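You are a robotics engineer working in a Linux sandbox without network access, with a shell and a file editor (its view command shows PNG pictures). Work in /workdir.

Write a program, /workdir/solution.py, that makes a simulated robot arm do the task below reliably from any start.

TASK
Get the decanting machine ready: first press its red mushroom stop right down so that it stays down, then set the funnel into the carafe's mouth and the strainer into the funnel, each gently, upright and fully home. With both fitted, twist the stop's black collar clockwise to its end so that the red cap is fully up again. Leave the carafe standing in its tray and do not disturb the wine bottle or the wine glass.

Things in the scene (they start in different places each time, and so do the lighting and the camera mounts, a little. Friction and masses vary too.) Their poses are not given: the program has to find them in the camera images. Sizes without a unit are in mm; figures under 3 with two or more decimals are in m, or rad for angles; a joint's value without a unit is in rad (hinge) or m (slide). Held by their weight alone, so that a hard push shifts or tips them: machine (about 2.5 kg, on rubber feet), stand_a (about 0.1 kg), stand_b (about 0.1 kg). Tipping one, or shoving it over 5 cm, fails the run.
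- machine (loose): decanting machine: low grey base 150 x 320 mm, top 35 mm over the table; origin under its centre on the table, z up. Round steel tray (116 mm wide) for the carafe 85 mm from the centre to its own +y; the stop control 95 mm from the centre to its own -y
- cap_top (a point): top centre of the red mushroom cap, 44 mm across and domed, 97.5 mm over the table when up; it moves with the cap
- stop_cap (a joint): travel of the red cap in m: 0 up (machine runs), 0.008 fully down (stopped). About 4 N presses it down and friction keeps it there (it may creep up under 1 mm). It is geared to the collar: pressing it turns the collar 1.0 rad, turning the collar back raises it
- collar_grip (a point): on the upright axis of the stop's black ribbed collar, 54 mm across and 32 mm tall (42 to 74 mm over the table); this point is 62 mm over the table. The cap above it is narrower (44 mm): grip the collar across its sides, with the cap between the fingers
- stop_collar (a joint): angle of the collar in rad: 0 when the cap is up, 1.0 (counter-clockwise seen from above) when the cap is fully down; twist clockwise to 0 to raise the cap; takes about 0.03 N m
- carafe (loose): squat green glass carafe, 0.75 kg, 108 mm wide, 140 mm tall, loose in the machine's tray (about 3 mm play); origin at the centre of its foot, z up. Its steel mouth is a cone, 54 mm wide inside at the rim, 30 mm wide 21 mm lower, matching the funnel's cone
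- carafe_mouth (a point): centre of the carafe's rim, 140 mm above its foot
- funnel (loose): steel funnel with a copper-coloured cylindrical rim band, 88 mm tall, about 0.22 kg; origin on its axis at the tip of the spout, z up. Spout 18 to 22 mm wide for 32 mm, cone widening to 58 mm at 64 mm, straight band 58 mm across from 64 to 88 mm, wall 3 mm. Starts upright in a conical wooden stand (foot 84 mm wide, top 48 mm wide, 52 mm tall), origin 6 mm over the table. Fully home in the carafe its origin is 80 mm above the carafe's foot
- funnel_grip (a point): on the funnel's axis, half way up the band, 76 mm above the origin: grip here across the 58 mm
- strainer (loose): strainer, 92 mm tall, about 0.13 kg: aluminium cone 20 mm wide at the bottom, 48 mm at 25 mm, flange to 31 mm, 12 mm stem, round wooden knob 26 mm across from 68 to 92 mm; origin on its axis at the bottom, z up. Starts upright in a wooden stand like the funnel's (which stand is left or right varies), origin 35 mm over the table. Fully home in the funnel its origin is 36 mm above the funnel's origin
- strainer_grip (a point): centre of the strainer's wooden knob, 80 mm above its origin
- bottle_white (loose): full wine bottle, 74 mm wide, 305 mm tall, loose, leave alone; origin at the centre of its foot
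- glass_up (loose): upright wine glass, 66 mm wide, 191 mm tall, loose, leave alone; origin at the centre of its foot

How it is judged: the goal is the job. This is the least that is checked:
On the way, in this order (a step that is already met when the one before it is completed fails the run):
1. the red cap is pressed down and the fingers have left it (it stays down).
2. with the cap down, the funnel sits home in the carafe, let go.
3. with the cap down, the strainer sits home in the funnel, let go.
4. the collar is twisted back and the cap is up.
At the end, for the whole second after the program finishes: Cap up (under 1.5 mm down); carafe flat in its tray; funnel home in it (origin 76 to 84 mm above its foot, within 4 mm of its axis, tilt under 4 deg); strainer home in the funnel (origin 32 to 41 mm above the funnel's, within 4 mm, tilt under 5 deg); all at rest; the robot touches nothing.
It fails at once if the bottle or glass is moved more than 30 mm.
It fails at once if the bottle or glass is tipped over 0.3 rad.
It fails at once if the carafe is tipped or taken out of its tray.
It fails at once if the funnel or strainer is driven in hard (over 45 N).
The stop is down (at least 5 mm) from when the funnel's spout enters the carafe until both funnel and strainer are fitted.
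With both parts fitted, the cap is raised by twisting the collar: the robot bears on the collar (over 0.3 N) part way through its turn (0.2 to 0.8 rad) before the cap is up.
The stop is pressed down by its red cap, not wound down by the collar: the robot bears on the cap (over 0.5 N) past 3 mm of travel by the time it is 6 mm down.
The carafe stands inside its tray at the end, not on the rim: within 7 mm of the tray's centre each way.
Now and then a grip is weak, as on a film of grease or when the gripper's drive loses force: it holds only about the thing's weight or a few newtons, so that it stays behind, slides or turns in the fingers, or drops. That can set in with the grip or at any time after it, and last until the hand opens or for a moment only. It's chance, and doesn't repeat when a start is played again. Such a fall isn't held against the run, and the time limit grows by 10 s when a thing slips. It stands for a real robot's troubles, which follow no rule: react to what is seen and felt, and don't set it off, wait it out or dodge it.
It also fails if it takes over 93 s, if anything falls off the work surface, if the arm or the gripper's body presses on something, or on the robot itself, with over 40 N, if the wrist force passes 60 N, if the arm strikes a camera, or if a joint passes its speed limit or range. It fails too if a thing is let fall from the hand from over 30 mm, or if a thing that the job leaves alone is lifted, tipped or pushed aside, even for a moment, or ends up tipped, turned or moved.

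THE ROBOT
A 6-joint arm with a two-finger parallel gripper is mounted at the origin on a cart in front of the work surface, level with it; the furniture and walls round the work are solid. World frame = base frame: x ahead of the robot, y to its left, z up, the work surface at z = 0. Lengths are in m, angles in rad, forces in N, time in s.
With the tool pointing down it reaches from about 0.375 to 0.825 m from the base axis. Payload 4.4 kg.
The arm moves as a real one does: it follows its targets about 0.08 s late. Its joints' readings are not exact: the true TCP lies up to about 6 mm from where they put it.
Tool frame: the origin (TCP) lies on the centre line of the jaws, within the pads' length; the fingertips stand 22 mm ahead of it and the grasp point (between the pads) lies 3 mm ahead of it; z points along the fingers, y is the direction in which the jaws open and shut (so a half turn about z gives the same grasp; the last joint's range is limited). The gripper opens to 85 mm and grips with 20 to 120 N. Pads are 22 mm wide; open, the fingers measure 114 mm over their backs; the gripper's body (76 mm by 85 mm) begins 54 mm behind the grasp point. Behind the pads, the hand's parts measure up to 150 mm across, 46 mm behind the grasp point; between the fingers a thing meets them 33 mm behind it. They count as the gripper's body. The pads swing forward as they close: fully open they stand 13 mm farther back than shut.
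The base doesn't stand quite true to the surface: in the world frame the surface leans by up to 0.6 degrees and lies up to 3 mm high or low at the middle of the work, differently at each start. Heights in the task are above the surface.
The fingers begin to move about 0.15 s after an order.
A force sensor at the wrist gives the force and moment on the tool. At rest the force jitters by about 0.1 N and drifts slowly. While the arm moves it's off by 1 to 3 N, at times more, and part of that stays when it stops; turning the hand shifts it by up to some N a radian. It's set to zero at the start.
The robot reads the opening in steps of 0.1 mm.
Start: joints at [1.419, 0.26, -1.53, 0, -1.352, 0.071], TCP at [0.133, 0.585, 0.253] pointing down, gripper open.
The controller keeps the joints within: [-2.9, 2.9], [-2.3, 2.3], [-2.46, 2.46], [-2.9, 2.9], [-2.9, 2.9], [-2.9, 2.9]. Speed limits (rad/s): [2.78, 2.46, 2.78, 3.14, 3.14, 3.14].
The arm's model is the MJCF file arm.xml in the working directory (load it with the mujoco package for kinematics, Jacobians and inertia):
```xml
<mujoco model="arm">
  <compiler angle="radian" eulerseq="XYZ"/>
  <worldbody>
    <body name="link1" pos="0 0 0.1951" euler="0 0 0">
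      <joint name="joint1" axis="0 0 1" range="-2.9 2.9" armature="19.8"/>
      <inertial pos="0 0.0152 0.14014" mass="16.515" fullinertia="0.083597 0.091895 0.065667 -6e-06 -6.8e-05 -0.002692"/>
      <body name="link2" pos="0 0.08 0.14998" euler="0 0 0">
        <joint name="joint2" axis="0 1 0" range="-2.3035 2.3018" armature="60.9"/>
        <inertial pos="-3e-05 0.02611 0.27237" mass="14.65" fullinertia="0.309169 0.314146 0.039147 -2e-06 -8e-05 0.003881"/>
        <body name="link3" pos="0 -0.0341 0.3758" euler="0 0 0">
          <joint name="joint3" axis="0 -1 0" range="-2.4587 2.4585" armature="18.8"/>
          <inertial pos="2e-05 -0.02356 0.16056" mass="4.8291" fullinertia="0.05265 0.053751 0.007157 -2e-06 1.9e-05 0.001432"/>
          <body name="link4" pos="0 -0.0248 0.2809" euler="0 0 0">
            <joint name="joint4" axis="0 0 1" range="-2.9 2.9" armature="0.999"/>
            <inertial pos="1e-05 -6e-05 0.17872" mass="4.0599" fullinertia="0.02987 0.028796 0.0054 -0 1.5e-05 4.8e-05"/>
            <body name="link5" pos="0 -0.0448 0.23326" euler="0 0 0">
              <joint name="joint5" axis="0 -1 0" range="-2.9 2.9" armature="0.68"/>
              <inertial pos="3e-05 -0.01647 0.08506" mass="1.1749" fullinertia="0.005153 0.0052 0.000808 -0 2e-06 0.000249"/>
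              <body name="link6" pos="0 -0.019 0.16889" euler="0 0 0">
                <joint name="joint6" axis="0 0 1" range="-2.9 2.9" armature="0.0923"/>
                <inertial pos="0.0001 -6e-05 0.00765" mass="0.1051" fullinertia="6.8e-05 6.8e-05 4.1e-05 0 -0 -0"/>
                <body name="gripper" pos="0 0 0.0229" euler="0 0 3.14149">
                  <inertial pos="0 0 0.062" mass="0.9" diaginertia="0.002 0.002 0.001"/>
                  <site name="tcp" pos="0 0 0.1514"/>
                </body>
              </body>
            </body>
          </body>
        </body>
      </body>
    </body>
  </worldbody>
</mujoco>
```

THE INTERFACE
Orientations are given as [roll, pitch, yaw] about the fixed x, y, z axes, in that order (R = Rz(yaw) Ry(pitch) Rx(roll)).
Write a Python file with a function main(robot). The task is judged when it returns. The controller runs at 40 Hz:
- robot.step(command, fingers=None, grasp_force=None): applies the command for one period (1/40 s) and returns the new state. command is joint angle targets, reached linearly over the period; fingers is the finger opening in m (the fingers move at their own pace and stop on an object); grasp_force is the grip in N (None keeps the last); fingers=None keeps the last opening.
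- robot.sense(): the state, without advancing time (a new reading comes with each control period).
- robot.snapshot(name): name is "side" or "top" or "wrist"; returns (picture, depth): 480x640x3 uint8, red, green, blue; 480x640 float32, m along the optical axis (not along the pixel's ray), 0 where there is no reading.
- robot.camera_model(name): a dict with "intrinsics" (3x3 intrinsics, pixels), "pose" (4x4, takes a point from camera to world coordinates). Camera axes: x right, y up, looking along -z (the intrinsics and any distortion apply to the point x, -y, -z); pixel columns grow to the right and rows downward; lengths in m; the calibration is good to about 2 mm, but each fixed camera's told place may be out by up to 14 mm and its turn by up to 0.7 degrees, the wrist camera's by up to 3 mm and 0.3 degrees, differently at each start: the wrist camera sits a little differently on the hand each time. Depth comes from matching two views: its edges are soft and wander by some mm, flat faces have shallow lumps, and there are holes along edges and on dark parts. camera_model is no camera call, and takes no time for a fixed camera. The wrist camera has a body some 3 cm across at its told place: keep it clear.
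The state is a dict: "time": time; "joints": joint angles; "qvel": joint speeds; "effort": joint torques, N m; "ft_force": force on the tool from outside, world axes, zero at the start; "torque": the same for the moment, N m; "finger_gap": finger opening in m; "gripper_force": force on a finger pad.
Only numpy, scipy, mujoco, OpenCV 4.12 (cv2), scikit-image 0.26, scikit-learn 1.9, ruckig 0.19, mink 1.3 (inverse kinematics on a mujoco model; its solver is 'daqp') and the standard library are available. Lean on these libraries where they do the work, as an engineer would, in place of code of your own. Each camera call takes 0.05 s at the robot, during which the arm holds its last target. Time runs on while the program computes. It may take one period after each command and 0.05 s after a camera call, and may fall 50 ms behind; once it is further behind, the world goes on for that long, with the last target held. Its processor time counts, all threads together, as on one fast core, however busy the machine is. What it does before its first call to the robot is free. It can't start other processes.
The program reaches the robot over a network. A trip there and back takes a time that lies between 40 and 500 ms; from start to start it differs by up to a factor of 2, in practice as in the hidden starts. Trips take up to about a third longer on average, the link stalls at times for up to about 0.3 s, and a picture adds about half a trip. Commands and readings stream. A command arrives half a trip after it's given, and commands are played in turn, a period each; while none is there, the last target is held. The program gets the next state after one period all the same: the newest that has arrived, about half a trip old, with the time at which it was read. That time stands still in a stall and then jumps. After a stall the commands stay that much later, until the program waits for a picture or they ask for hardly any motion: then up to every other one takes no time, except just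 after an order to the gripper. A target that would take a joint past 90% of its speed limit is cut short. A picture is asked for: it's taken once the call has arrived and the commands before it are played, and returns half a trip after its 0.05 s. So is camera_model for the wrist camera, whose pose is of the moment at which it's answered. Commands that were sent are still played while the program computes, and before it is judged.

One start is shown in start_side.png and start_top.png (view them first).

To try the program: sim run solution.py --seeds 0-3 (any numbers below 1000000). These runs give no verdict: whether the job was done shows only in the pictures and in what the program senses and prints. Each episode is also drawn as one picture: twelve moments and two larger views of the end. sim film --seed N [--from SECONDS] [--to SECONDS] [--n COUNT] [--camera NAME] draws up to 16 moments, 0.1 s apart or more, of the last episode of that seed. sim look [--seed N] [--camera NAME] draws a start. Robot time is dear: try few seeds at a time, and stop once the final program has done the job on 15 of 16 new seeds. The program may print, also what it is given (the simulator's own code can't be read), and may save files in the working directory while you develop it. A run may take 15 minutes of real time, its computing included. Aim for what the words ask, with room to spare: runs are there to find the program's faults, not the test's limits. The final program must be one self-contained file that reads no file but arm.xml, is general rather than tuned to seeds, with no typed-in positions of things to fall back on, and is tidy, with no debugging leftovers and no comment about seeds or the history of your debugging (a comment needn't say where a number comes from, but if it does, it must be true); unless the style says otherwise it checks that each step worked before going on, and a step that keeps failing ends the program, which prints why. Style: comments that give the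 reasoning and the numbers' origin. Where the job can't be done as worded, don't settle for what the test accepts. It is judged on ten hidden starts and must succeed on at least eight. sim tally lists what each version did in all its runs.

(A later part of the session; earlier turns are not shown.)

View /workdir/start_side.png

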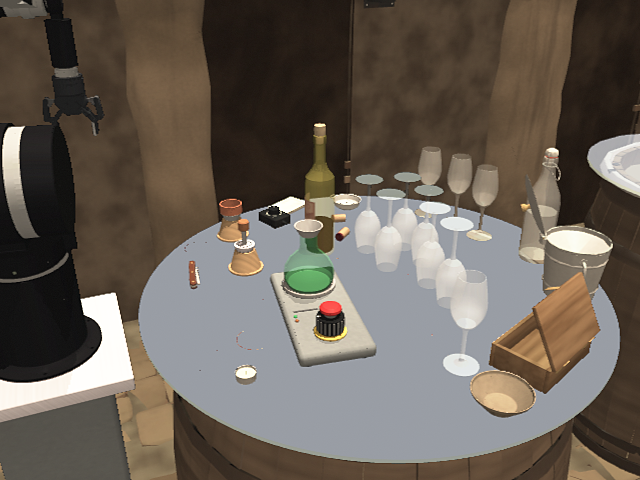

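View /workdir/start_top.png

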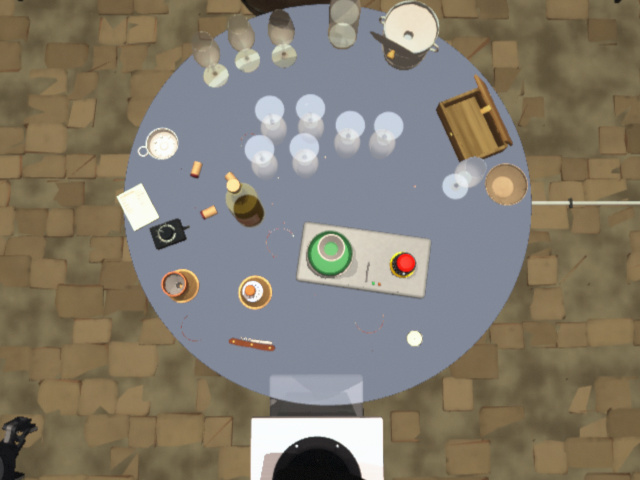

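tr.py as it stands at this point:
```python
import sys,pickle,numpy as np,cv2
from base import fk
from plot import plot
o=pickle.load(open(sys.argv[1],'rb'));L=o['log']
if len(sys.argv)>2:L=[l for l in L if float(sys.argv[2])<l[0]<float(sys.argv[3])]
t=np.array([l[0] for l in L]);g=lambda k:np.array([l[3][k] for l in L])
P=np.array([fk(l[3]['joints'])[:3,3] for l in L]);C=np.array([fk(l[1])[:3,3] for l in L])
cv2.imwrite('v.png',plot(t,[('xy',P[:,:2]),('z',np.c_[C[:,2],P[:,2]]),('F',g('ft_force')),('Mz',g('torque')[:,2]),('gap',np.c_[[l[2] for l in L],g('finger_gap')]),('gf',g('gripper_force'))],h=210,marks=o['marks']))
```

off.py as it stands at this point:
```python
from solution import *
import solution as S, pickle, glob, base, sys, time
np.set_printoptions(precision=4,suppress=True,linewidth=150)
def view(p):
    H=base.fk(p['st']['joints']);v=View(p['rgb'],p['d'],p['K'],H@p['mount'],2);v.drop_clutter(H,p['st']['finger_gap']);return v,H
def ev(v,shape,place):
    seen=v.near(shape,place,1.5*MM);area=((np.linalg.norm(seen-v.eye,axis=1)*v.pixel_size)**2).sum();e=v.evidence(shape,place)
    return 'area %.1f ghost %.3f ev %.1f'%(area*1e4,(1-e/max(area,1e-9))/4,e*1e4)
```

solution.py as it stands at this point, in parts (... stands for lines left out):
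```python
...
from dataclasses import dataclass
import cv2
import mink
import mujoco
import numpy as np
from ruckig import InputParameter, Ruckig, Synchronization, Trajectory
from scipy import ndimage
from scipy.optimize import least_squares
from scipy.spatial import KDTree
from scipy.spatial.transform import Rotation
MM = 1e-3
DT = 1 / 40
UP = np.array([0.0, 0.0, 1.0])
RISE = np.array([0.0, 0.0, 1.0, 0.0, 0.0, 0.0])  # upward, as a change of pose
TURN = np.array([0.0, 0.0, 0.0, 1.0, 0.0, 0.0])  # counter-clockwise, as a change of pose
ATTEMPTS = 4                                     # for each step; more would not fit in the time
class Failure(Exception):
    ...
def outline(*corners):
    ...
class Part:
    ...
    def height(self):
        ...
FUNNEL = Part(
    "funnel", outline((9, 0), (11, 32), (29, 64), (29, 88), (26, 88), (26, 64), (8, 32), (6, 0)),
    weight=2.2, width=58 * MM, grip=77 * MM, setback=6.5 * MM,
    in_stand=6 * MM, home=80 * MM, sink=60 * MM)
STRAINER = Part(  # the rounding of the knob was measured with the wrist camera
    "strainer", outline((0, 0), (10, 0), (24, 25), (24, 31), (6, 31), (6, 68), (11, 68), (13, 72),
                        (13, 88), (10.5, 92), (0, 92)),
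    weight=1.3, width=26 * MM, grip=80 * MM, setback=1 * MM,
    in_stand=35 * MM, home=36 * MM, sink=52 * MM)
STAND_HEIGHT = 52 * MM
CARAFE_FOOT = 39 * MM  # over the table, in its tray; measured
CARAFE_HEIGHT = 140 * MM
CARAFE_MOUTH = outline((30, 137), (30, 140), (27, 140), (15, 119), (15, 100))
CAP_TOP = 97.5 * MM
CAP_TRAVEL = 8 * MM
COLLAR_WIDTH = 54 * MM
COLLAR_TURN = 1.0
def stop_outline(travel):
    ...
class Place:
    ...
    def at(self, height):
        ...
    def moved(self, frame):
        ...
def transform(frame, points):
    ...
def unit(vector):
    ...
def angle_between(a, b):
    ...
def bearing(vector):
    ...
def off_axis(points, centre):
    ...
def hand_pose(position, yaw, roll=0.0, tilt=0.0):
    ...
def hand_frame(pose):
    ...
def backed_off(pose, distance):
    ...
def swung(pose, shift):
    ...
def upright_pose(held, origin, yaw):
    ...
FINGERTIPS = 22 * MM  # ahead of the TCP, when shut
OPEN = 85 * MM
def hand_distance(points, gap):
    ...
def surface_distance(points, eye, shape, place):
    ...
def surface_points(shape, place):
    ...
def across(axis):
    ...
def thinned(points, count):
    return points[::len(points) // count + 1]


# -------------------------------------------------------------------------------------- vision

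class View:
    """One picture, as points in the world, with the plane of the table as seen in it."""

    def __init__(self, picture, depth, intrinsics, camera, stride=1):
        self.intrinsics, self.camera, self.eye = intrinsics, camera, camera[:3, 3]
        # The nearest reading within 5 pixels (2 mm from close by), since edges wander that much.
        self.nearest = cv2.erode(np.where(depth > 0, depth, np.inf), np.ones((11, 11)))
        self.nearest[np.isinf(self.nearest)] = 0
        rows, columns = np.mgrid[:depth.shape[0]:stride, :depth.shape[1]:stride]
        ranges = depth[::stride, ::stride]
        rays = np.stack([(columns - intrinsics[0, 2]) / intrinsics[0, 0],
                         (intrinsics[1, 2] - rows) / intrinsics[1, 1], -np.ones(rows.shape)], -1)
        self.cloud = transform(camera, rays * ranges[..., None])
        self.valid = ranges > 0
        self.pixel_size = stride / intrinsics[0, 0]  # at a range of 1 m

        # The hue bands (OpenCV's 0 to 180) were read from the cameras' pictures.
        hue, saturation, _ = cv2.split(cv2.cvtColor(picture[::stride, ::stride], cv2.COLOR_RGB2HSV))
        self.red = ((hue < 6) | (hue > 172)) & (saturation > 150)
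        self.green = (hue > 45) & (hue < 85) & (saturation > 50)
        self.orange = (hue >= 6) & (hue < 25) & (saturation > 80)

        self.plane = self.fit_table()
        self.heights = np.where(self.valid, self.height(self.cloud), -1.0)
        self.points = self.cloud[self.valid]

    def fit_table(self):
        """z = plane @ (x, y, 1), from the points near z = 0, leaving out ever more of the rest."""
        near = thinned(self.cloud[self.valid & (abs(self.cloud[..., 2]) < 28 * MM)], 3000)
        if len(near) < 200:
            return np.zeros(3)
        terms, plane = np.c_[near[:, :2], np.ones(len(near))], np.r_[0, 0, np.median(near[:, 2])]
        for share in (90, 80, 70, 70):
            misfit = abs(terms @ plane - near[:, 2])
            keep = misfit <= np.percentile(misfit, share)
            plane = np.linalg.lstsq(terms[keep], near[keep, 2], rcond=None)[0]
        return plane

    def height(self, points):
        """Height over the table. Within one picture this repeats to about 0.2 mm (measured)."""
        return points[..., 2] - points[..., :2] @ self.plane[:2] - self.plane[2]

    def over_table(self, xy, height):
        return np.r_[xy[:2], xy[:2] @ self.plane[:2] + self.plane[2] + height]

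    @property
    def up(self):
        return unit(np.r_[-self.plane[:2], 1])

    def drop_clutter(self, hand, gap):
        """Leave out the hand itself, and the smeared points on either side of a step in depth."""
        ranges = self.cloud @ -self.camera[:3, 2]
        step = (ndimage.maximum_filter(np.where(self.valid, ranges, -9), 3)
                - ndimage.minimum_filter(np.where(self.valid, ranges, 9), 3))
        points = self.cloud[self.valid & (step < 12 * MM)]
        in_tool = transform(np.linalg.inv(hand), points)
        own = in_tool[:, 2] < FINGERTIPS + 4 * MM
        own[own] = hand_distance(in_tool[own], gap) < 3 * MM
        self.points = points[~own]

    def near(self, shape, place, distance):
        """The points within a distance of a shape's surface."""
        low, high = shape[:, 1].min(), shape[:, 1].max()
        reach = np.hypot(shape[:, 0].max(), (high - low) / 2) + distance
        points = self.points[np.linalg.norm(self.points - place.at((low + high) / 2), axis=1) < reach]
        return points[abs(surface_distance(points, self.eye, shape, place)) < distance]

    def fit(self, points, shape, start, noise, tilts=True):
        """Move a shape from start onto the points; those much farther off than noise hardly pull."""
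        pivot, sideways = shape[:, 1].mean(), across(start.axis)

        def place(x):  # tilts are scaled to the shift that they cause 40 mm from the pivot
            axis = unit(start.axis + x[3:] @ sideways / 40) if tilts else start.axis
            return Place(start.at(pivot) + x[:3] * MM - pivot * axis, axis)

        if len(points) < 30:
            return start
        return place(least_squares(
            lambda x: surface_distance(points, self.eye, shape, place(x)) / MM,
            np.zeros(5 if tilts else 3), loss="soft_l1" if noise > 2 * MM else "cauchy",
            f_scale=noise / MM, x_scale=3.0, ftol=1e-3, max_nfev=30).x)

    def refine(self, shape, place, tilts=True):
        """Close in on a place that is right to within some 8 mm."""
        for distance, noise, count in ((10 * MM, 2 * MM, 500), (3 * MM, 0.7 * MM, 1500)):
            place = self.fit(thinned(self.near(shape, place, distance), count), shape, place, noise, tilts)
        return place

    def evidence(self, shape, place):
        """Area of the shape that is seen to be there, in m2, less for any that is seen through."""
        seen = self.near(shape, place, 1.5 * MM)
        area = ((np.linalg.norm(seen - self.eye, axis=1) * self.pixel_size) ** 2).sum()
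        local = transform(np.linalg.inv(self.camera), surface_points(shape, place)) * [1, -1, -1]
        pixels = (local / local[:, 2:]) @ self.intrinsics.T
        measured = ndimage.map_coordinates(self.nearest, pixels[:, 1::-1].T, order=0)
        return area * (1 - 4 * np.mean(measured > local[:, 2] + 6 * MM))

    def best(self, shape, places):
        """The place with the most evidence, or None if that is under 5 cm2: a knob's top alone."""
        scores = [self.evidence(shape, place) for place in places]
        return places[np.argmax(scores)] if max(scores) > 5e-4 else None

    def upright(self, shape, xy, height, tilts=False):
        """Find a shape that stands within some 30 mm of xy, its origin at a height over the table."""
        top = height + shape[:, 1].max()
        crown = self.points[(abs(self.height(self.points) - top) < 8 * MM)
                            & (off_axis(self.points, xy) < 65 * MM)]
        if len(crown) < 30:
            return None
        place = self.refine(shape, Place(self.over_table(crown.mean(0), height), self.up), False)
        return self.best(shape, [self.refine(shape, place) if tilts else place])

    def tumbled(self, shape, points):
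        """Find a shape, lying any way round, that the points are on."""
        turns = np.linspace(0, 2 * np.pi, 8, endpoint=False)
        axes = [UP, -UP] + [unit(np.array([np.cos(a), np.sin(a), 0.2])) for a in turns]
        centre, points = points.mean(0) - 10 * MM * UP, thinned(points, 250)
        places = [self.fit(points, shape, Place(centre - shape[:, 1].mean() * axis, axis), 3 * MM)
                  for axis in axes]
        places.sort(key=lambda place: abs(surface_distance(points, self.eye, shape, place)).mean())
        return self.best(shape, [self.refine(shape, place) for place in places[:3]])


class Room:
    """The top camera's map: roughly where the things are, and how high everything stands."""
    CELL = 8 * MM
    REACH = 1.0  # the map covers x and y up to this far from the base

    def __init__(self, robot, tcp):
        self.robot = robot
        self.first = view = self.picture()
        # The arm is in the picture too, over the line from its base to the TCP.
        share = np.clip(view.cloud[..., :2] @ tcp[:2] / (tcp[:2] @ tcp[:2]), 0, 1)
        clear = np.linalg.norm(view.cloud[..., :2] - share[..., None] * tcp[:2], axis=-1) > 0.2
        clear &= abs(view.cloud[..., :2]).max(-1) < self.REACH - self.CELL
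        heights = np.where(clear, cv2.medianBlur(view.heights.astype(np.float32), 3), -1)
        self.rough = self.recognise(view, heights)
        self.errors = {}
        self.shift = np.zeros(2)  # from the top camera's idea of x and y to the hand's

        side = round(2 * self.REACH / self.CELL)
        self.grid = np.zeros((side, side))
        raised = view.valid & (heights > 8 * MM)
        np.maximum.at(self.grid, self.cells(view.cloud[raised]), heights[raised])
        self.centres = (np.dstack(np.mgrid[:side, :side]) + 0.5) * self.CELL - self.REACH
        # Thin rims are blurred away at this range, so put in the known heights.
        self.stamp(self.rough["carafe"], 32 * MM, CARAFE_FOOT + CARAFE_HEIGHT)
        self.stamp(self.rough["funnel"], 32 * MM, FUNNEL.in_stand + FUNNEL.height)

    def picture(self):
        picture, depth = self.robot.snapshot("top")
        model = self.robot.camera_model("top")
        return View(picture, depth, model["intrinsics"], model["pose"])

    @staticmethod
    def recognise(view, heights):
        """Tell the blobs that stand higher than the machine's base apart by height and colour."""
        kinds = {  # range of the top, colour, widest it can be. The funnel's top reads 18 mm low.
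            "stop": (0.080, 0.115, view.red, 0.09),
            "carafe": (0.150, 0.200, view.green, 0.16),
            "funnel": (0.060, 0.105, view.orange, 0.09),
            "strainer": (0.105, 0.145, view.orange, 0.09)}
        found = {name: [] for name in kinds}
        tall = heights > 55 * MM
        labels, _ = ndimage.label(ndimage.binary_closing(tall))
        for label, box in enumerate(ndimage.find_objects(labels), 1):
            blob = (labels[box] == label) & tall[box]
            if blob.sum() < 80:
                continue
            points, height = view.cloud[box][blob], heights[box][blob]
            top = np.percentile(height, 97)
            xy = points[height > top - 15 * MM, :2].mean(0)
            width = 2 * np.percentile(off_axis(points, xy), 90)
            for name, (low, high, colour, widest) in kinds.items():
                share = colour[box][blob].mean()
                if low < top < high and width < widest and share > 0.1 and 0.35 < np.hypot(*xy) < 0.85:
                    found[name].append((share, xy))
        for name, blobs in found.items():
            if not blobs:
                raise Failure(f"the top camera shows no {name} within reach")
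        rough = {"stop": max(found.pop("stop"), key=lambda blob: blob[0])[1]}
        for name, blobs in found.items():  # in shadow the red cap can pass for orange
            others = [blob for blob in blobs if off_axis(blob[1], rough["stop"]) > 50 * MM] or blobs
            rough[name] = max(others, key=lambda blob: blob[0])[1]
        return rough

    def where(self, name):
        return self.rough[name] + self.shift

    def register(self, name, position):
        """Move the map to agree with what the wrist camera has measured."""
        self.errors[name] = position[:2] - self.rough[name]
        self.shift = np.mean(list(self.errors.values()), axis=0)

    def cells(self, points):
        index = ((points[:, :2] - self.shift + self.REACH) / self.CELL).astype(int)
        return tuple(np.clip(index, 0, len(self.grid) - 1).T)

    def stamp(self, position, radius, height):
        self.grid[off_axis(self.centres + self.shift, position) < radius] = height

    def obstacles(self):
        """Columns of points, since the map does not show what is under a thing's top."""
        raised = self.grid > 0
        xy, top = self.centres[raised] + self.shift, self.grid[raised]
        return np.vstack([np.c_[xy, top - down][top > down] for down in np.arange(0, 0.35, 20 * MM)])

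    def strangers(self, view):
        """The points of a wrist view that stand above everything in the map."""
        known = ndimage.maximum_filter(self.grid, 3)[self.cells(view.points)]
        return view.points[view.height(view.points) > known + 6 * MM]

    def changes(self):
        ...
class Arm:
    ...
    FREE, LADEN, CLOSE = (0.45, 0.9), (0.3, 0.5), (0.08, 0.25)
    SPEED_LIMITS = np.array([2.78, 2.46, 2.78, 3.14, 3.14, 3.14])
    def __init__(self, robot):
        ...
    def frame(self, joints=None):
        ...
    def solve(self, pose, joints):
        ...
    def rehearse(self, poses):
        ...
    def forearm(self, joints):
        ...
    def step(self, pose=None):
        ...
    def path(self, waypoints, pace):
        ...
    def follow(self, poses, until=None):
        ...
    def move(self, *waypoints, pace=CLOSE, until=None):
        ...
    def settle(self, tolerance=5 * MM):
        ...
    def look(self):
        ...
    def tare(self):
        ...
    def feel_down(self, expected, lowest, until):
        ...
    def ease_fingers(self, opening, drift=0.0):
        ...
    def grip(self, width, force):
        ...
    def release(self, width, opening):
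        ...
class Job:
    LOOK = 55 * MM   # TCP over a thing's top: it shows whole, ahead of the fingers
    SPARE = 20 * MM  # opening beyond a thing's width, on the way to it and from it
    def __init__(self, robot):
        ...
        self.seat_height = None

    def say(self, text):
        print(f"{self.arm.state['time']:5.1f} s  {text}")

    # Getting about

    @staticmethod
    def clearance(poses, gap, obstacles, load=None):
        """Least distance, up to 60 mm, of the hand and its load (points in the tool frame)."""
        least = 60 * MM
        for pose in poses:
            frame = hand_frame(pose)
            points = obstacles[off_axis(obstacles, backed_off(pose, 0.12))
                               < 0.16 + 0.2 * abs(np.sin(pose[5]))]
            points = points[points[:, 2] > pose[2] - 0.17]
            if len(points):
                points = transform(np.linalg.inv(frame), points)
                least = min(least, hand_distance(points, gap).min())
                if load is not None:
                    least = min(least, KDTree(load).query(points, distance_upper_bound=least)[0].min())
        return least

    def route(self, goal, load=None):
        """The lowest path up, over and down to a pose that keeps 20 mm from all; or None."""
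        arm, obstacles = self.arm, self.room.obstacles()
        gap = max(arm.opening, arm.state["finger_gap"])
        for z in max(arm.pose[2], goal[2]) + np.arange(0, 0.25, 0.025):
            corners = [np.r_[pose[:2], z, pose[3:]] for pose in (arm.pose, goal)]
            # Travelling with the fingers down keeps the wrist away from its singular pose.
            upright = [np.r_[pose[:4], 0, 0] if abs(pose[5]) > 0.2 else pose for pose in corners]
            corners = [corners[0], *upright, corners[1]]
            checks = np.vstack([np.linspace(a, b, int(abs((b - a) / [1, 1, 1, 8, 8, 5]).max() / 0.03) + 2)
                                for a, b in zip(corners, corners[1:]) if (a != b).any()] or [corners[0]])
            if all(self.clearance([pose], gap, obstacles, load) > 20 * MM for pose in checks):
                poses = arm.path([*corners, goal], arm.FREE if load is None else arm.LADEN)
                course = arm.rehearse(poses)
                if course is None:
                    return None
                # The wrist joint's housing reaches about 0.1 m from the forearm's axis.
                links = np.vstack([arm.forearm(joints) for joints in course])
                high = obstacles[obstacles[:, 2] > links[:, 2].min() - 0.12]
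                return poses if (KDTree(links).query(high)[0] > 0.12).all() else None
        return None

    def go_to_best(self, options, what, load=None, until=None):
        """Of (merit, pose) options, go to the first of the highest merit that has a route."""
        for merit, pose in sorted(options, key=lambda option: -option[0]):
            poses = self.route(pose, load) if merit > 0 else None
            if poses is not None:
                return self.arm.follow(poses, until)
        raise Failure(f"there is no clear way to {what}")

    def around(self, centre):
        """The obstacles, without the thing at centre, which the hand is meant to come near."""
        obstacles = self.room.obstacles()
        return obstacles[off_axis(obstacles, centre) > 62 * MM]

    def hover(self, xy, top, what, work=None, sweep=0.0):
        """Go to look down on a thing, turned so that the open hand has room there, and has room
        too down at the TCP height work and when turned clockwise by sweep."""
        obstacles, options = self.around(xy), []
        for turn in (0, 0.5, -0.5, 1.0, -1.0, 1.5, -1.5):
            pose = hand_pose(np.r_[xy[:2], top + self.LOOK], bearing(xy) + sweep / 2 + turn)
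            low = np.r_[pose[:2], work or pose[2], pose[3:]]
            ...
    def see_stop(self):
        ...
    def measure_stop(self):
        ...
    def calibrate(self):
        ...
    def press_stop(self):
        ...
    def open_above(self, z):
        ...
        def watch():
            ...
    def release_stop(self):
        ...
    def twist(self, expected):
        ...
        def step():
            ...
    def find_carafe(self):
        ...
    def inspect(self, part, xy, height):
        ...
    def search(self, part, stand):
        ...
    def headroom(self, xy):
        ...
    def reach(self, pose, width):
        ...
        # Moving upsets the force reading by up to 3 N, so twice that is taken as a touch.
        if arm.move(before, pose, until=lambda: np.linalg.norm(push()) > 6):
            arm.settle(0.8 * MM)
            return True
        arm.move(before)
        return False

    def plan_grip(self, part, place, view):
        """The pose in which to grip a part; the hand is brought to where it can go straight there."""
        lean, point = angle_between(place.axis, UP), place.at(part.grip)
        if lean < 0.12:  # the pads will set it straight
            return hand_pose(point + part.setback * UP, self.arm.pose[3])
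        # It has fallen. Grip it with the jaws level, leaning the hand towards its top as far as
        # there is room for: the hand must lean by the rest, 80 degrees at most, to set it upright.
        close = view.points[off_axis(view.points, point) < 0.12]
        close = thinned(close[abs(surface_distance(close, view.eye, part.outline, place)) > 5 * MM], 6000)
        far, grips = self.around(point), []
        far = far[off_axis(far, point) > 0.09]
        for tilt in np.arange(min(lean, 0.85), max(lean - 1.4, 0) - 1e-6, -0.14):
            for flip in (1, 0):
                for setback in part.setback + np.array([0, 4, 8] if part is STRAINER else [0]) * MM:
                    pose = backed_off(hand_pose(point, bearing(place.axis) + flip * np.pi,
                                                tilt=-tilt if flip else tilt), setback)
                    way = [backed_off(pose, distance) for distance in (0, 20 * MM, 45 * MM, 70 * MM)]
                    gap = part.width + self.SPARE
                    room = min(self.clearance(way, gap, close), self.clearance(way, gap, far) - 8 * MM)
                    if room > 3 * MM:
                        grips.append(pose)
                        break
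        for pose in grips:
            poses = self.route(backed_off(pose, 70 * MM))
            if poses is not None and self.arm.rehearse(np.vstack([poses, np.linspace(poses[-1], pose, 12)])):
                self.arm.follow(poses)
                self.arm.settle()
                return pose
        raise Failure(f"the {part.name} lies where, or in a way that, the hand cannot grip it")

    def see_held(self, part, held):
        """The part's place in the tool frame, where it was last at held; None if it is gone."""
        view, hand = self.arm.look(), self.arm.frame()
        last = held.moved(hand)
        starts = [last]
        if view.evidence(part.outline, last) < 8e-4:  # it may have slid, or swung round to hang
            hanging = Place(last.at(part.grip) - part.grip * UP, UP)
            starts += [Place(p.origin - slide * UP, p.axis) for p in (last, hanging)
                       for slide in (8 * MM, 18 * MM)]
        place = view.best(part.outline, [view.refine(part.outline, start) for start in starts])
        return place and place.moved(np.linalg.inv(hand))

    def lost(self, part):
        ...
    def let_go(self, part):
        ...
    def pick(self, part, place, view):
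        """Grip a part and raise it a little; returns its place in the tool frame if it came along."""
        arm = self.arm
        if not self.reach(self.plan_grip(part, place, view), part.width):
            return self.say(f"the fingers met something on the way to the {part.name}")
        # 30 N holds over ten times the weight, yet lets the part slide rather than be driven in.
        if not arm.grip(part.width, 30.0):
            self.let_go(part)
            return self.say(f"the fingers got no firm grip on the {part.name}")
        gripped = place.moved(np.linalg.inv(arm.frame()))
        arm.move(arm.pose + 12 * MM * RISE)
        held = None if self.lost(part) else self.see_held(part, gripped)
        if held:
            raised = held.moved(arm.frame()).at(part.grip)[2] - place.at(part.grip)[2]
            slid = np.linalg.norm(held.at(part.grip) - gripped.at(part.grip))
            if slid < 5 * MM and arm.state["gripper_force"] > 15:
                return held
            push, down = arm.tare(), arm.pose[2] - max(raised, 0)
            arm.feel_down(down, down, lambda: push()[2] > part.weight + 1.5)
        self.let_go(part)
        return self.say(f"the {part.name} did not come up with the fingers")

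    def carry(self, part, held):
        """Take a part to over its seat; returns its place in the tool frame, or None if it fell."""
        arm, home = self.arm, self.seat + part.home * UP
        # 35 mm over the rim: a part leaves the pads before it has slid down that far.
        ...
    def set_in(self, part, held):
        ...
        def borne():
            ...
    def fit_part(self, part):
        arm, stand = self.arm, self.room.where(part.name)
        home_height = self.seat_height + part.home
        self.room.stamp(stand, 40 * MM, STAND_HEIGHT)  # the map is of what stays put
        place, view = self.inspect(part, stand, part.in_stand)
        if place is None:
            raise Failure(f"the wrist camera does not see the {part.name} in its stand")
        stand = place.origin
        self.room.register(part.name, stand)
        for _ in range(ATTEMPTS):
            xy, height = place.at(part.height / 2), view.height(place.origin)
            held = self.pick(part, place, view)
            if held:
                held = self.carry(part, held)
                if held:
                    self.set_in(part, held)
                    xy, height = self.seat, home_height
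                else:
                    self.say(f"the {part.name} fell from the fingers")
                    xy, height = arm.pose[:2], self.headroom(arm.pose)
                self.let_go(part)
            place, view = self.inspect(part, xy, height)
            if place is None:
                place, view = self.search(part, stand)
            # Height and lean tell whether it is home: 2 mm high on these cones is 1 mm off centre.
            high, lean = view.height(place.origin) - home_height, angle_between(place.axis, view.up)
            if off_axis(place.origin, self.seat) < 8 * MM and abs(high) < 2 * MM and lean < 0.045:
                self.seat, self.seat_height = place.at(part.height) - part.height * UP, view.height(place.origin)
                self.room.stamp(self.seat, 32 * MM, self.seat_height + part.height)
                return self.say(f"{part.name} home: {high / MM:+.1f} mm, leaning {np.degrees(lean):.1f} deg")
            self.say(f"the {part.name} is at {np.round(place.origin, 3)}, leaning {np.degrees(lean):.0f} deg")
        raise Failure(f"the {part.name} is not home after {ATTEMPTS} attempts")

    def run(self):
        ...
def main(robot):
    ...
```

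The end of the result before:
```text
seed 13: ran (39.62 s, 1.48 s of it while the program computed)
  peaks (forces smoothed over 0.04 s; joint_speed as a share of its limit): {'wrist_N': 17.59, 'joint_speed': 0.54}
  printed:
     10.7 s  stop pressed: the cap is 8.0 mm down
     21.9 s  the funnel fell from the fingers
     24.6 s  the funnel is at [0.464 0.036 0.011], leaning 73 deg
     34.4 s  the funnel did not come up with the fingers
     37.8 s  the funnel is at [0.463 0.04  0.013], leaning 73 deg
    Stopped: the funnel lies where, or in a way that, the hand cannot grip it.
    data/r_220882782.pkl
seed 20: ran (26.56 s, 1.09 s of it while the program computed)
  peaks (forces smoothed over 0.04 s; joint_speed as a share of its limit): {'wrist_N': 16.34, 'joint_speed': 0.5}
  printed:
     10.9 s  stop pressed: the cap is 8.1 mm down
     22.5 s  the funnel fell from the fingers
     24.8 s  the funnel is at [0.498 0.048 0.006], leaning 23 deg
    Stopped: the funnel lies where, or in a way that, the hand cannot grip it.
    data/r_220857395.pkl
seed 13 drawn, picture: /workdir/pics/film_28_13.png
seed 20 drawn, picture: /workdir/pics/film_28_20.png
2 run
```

```bash
cd /workdir; cat > pv.py <<'E'
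import sys,pickle,numpy as np,cv2
ims=[]
for a in sys.argv[1:]:
    f,idx=a.split(':');P=pickle.load(open(f'data/r_{f}.pkl','rb'))['pics']
    for i in idx.split(','):
        p=P[int(i)];im=p['rgb'][...,::-1].copy();cv2.putText(im,f"{f[-4:]} #{i} t={p['st']['time']:.1f}",(5,20),0,.6,(0,255,255),2);ims.append(im)
while len(ims)%3:ims.append(ims[0]*0)
cv2.imwrite('v2.png',np.vstack([np.hstack(ims[i:i+3]) for i in range(0,len(ims),3)]))
E
python pv.py 220882782:-3,-2,-1 220857395:-1; python tr.py data/r_220882782.pkl 18 40
```

View /workdir/v2.png

View /workdir/v.png

View /workdir/pics/film_28_13.png

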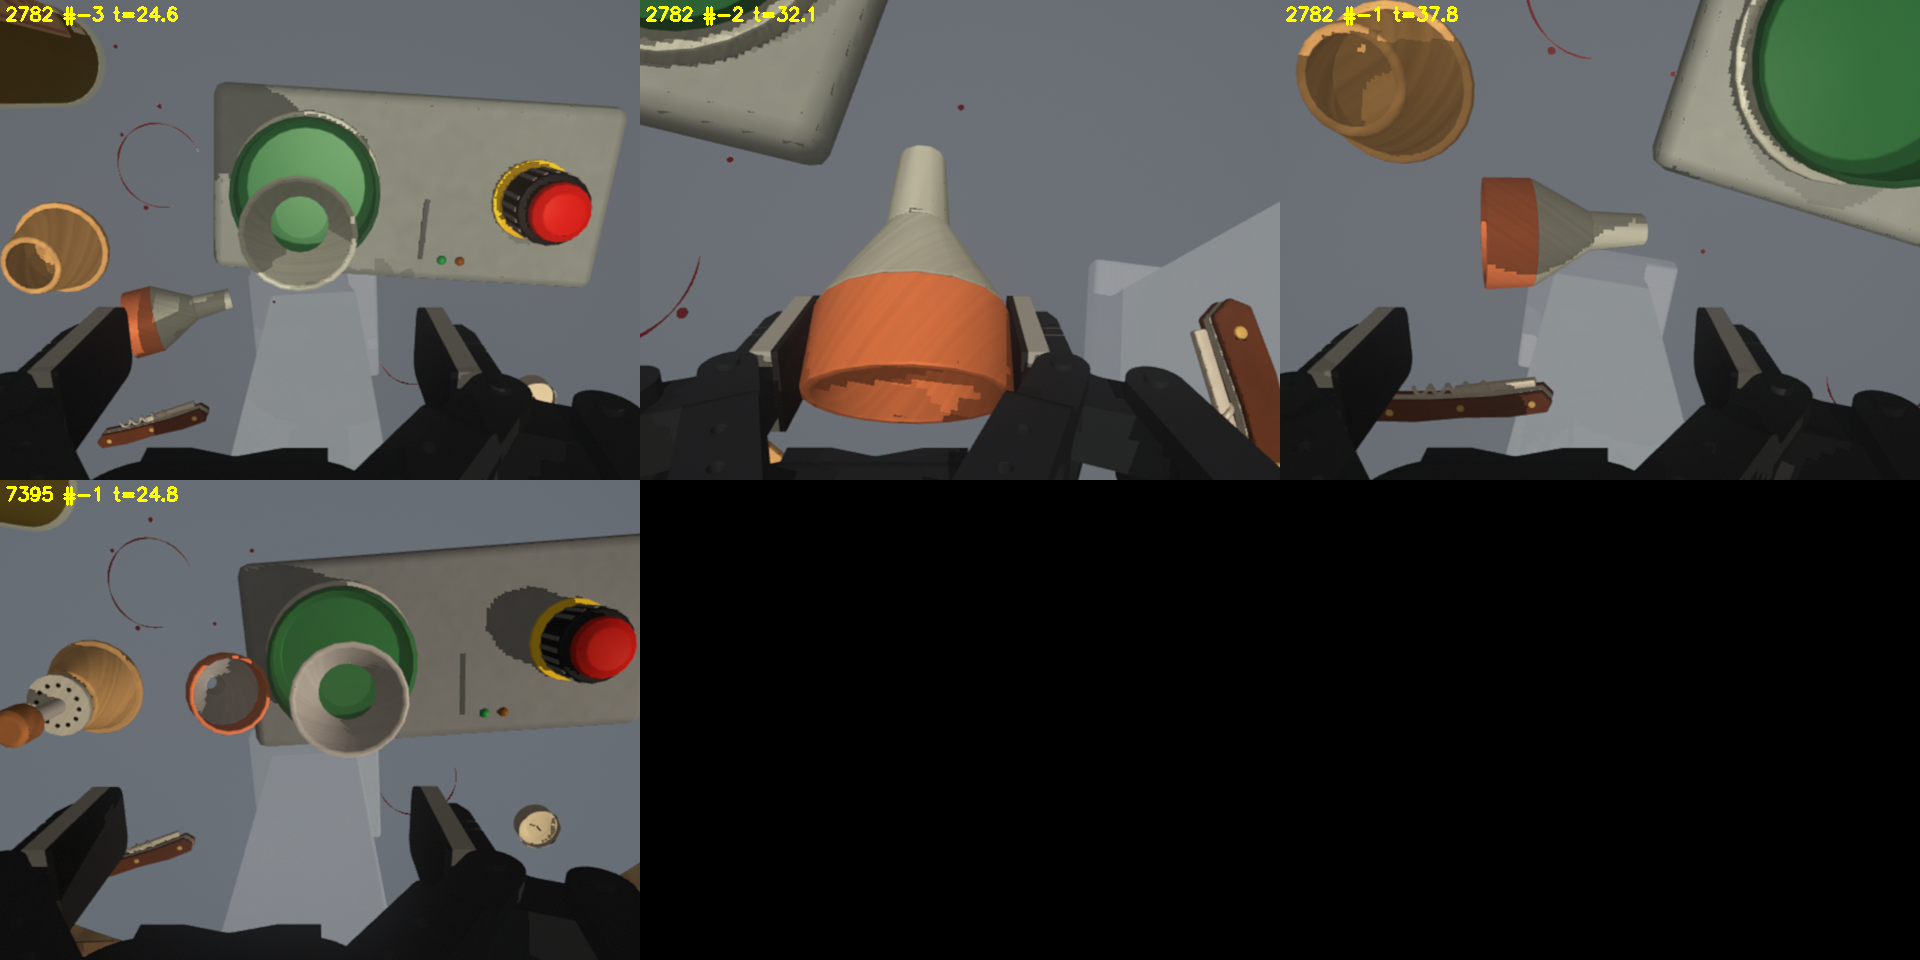

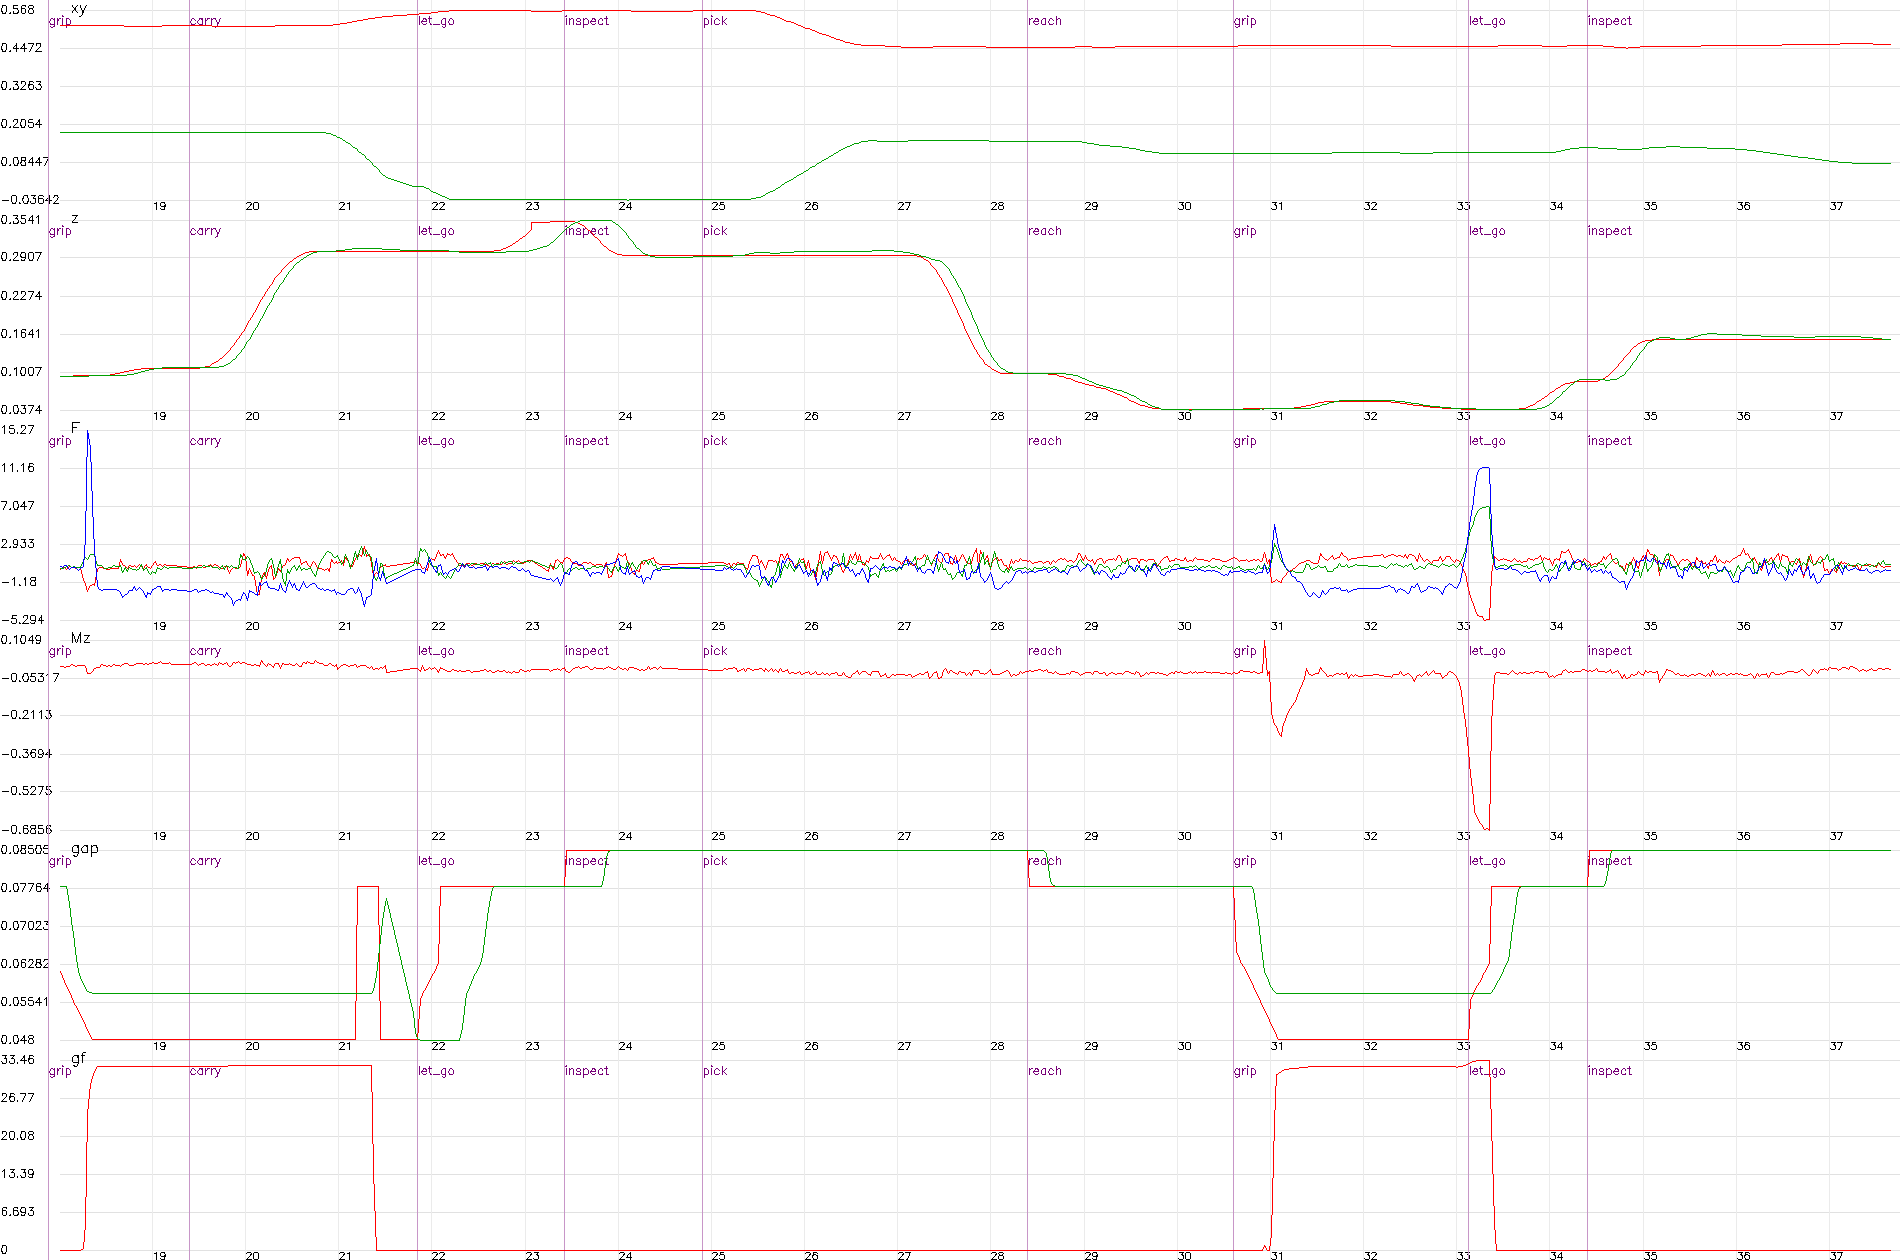

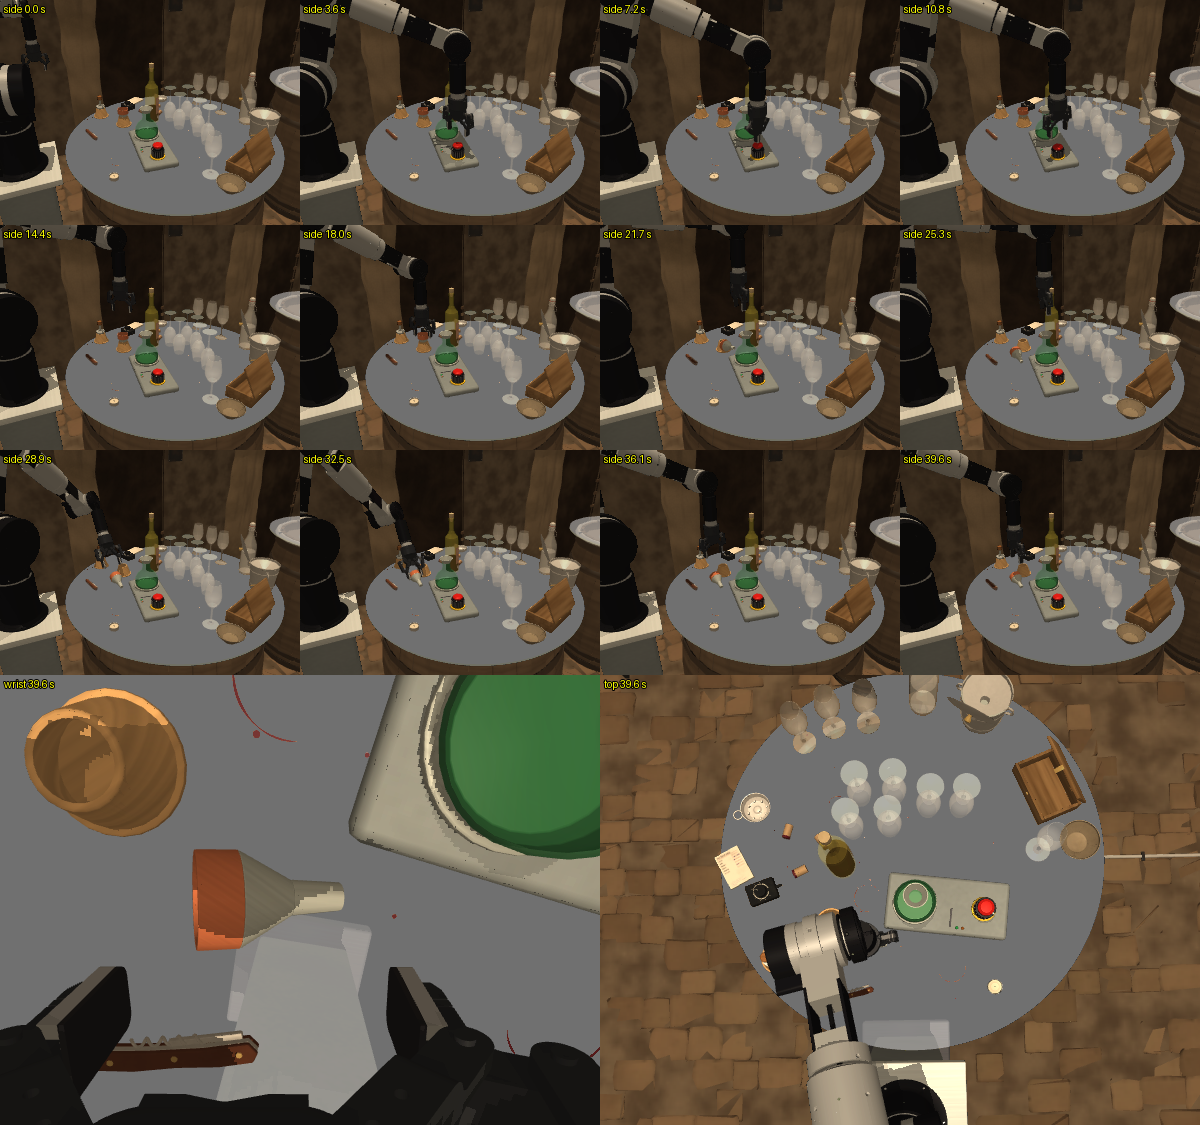

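```bash
cd /workdir; python - <<'E'
s=open('solution.py').read()
old=s[s.index("    def plan_grip("):s.index("    def see_held(")]
new='''    @staticmethod
    def grips(part, place):
        """Poses that have the jaws across a part's grip, the handiest first.

        The fingers may be at up to 80 degrees to its axis, which the hand must then lean by to
        stand it upright, but at no more than 50 degrees to the vertical, so as to clear the table.
        """
        level = unit(np.cross(UP, place.axis + [1e-6, 0, 0]))
        options = []
        for spin in np.arange(0, 2 * np.pi, np.pi / 8):
            jaws = Rotation.from_rotvec(spin * place.axis).apply(level)
            for slant in np.linspace(-1.4, 1.4, 21):
                fingers = Rotation.from_rotvec(slant * jaws).apply(-place.axis)
                lean = angle_between(fingers, -UP)
                if lean < 0.87 and abs(jaws[2]) < 0.45:
                    turn = Rotation.from_matrix(np.c_[np.cross(jaws, fingers), -jaws, -fingers])
                    pose = hand_pose(place.at(part.grip), *turn.as_euler("ZXY"))
                    wrist_turn = abs(pose[3] - bearing(pose))
                    options.append((abs(slant) + 0.5 * lean + abs(jaws[2]) + 0.05 * wrist_turn, pose))
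        return [backed_off(pose, part.setback) for _, pose in sorted(options, key=lambda o: o[0])]

    def face(self, part, place, view):
        """Bring the hand in front of a part, with room to grip it. Returns the pose for that, and
        the part's place as seen from there."""
        arm, point, gap = self.arm, place.at(part.grip), part.width + self.SPARE
        # The wrist view shows the surroundings to the mm, the map farther off to some 8 mm.
        close = view.points[off_axis(view.points, point) < 0.14]
        close = thinned(close[abs(surface_distance(close, view.eye, part.outline, place)) > 5 * MM], 5000)
        far = self.room.obstacles()
        far = far[off_axis(far, point) > 0.1]

        def fits(pose):
            return all(self.clearance([backed_off(pose, distance)], gap, points) > margin
                       for distance in (0, 25 * MM, 60 * MM)
                       for points, margin in ((close, 2.5 * MM), (far, 10 * MM)))

        straight = hand_pose(point + part.setback * UP, arm.pose[3])
        if angle_between(place.axis, UP) < 0.12 and off_axis(point, arm.pose) < 25 * MM and fits(straight):
            return straight, place
        for pose in self.grips(part, place):
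            # The strainer's knob is so thin that on the table only the pads' ends can reach it.
            shallower = np.array([0, 5, 10] if part is STRAINER else [0]) * MM
            pose = next(filter(fits, (backed_off(pose, distance) for distance in shallower)), None)
            poses = None if pose is None else self.route(backed_off(pose, 60 * MM))
            if poses is not None and arm.rehearse(np.vstack([poses, np.linspace(poses[-1], pose, 12)])):
                arm.follow(poses)
                # The joint readings err differently in this posture, so look again from here.
                view = arm.look()
                place = view.best(part.outline, [view.refine(part.outline, place)]) or place
                return pose + np.r_[place.at(part.grip) - point, 0, 0, 0], place
        raise Failure(f"the {part.name} lies where, or in a way that, the hand cannot grip it")

'''
s=s.replace(old,new)
s=s.replace('''        if not self.reach(self.plan_grip(part, place, view), part.width):''','''        pose, place = self.face(part, place, view)
        if not self.reach(pose, part.width):''')
s=s.replace('''            slid = np.linalg.norm(held.at(part.grip) - gripped.at(part.grip))
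            if slid < 5 * MM and arm''','''            if raised > 8 * MM and arm''')
s=s.replace('''                    xy, height = self.seat, home_height
                else:
                    self.say(f"the {part.name} fell from the fingers")
                    xy, height = arm.pose[:2], self.headroom(arm.pose)
                self.let_go(part)
''','''                    self.let_go(part)
                    xy, height = self.seat, home_height
                elif self.lost(part):
                    self.say(f"the {part.name} fell from the fingers")
                    xy, height = arm.pose[:2], self.headroom(arm.pose)
                else:
                    raise Failure(f"the fingers hold something, but the {part.name} is not seen in them")
''')
open('solution.py','w').write(s)
E
cat > t5.py <<'E'
from off import *
class Fake:
    def __init__(s,o,i):s.o=o;s.st=o['pics'][i]['st'];s.p=o['pics'][i]
    def sense(s):return s.st
    def snapshot(s,n):p=s.o['pics'][0];return p['rgb'],p['d']
    def camera_model(s,n):return s.o['pics'][0]['cam'] if n=='top' else dict(intrinsics=s.p['K'],pose=base.fk(s.st['joints'])@s.p['mount'])
class Done(Exception):pass
def mk(f,i,part):
    o=pickle.load(open(f'data/r_{f}.pkl','rb'));r=Fake(o,i);j=Job.__new__(Job);j.arm=Arm(r);j.room=Room(r,np.array([.133,.585,.253]));P=o['pics']
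    v,H=view(P[3]);j.stop=v.upright(stop_outline(.008),H[:3,3],0).origin;j.room.register('stop',j.stop)
    v,H=view(P[4]);j.seat=v.upright(CARAFE_MOUTH,H[:3,3],CARAFE_FOOT).origin;j.room.register('carafe',j.seat);j.room.stamp(j.seat,.032,.179 if part is FUNNEL else .207)
    j.room.stamp(j.room.where('funnel'),.04,.052)
    if part is STRAINER:j.room.stamp(j.room.where('strainer'),.04,.052)
    v,H=view(P[i]);j.hover=lambda *a,**k:None;j.arm.look=lambda:v;j.arm.follow=lambda p,u=None:print('  path s',len(p)*DT)
    return j,v,H
if __name__=='__main__':
  for a in sys.argv[1:]:
    f,i,n=a.split(':');part=dict(f=FUNNEL,s=STRAINER)[n];j,v,H=mk(f,int(i),part)
    t=time.time();pl,_=j.inspect(part,H[:2,3],.02);print(a,pl,time.time()-t)
    if pl is None:continue
    print('  ',ev(v,part.outline,pl))
    rt=j.route
    def route(g,l=None):
        r=rt(g,l);print('   route',g,r is not None);return r
    j.route=route;t=time.time()
    try:
        pose,pl=j.face(part,pl,v);print('  ',pose,'slant',np.degrees(angle_between(-hand_frame(pose)[:3,2],pl.axis)),time.time()-t)
    except Failure as e:print(e,time.time()-t)
E
python t5.py 220882782:-3:f 220882782:-1:f 220857395:-1:f
```

```text
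220882782:-3:f Place(origin=array([0.464 , 0.0362, 0.0111]), axis=array([-0.1282,  0.9486,  0.2895])) 0.5751969814300537
   area 24.8 ghost 0.000 ev 24.8
   route [ 0.4493  0.1452  0.0891  1.7051 -0.      0.5771] True
  path s 3.475
   [ 0.4537  0.1127  0.0388  1.7051 -0.      0.5771] slant 40.12906752878243 0.1361377239227295
220882782:-1:f Place(origin=array([0.4629, 0.0399, 0.0129]), axis=array([-0.1088,  0.9524,  0.2849])) 0.48019957542419434
   area 24.5 ghost 0.000 ev 24.5
   route [ 0.4513  0.1414  0.095   1.6845 -0.      0.4419] True
  path s 2.7750000000000004
   [ 0.4542  0.116   0.0408  1.6845 -0.      0.4419] slant 48.077603195725494 0.2982926368713379
220857395:-1:f Place(origin=array([0.4984, 0.0476, 0.0055]), axis=array([ 0.0528, -0.3815,  0.9228])) 0.6794586181640625
   area 18.8 ghost 0.000 ev 18.8
   route [ 0.4998  0.0379  0.14   -1.4332  0.     -0.3046] True
  path s 2.85
   [ 0.5022  0.0201  0.0828 -1.4332  0.     -0.3046] slant 40.107246682644046 0.31054115295410156
```

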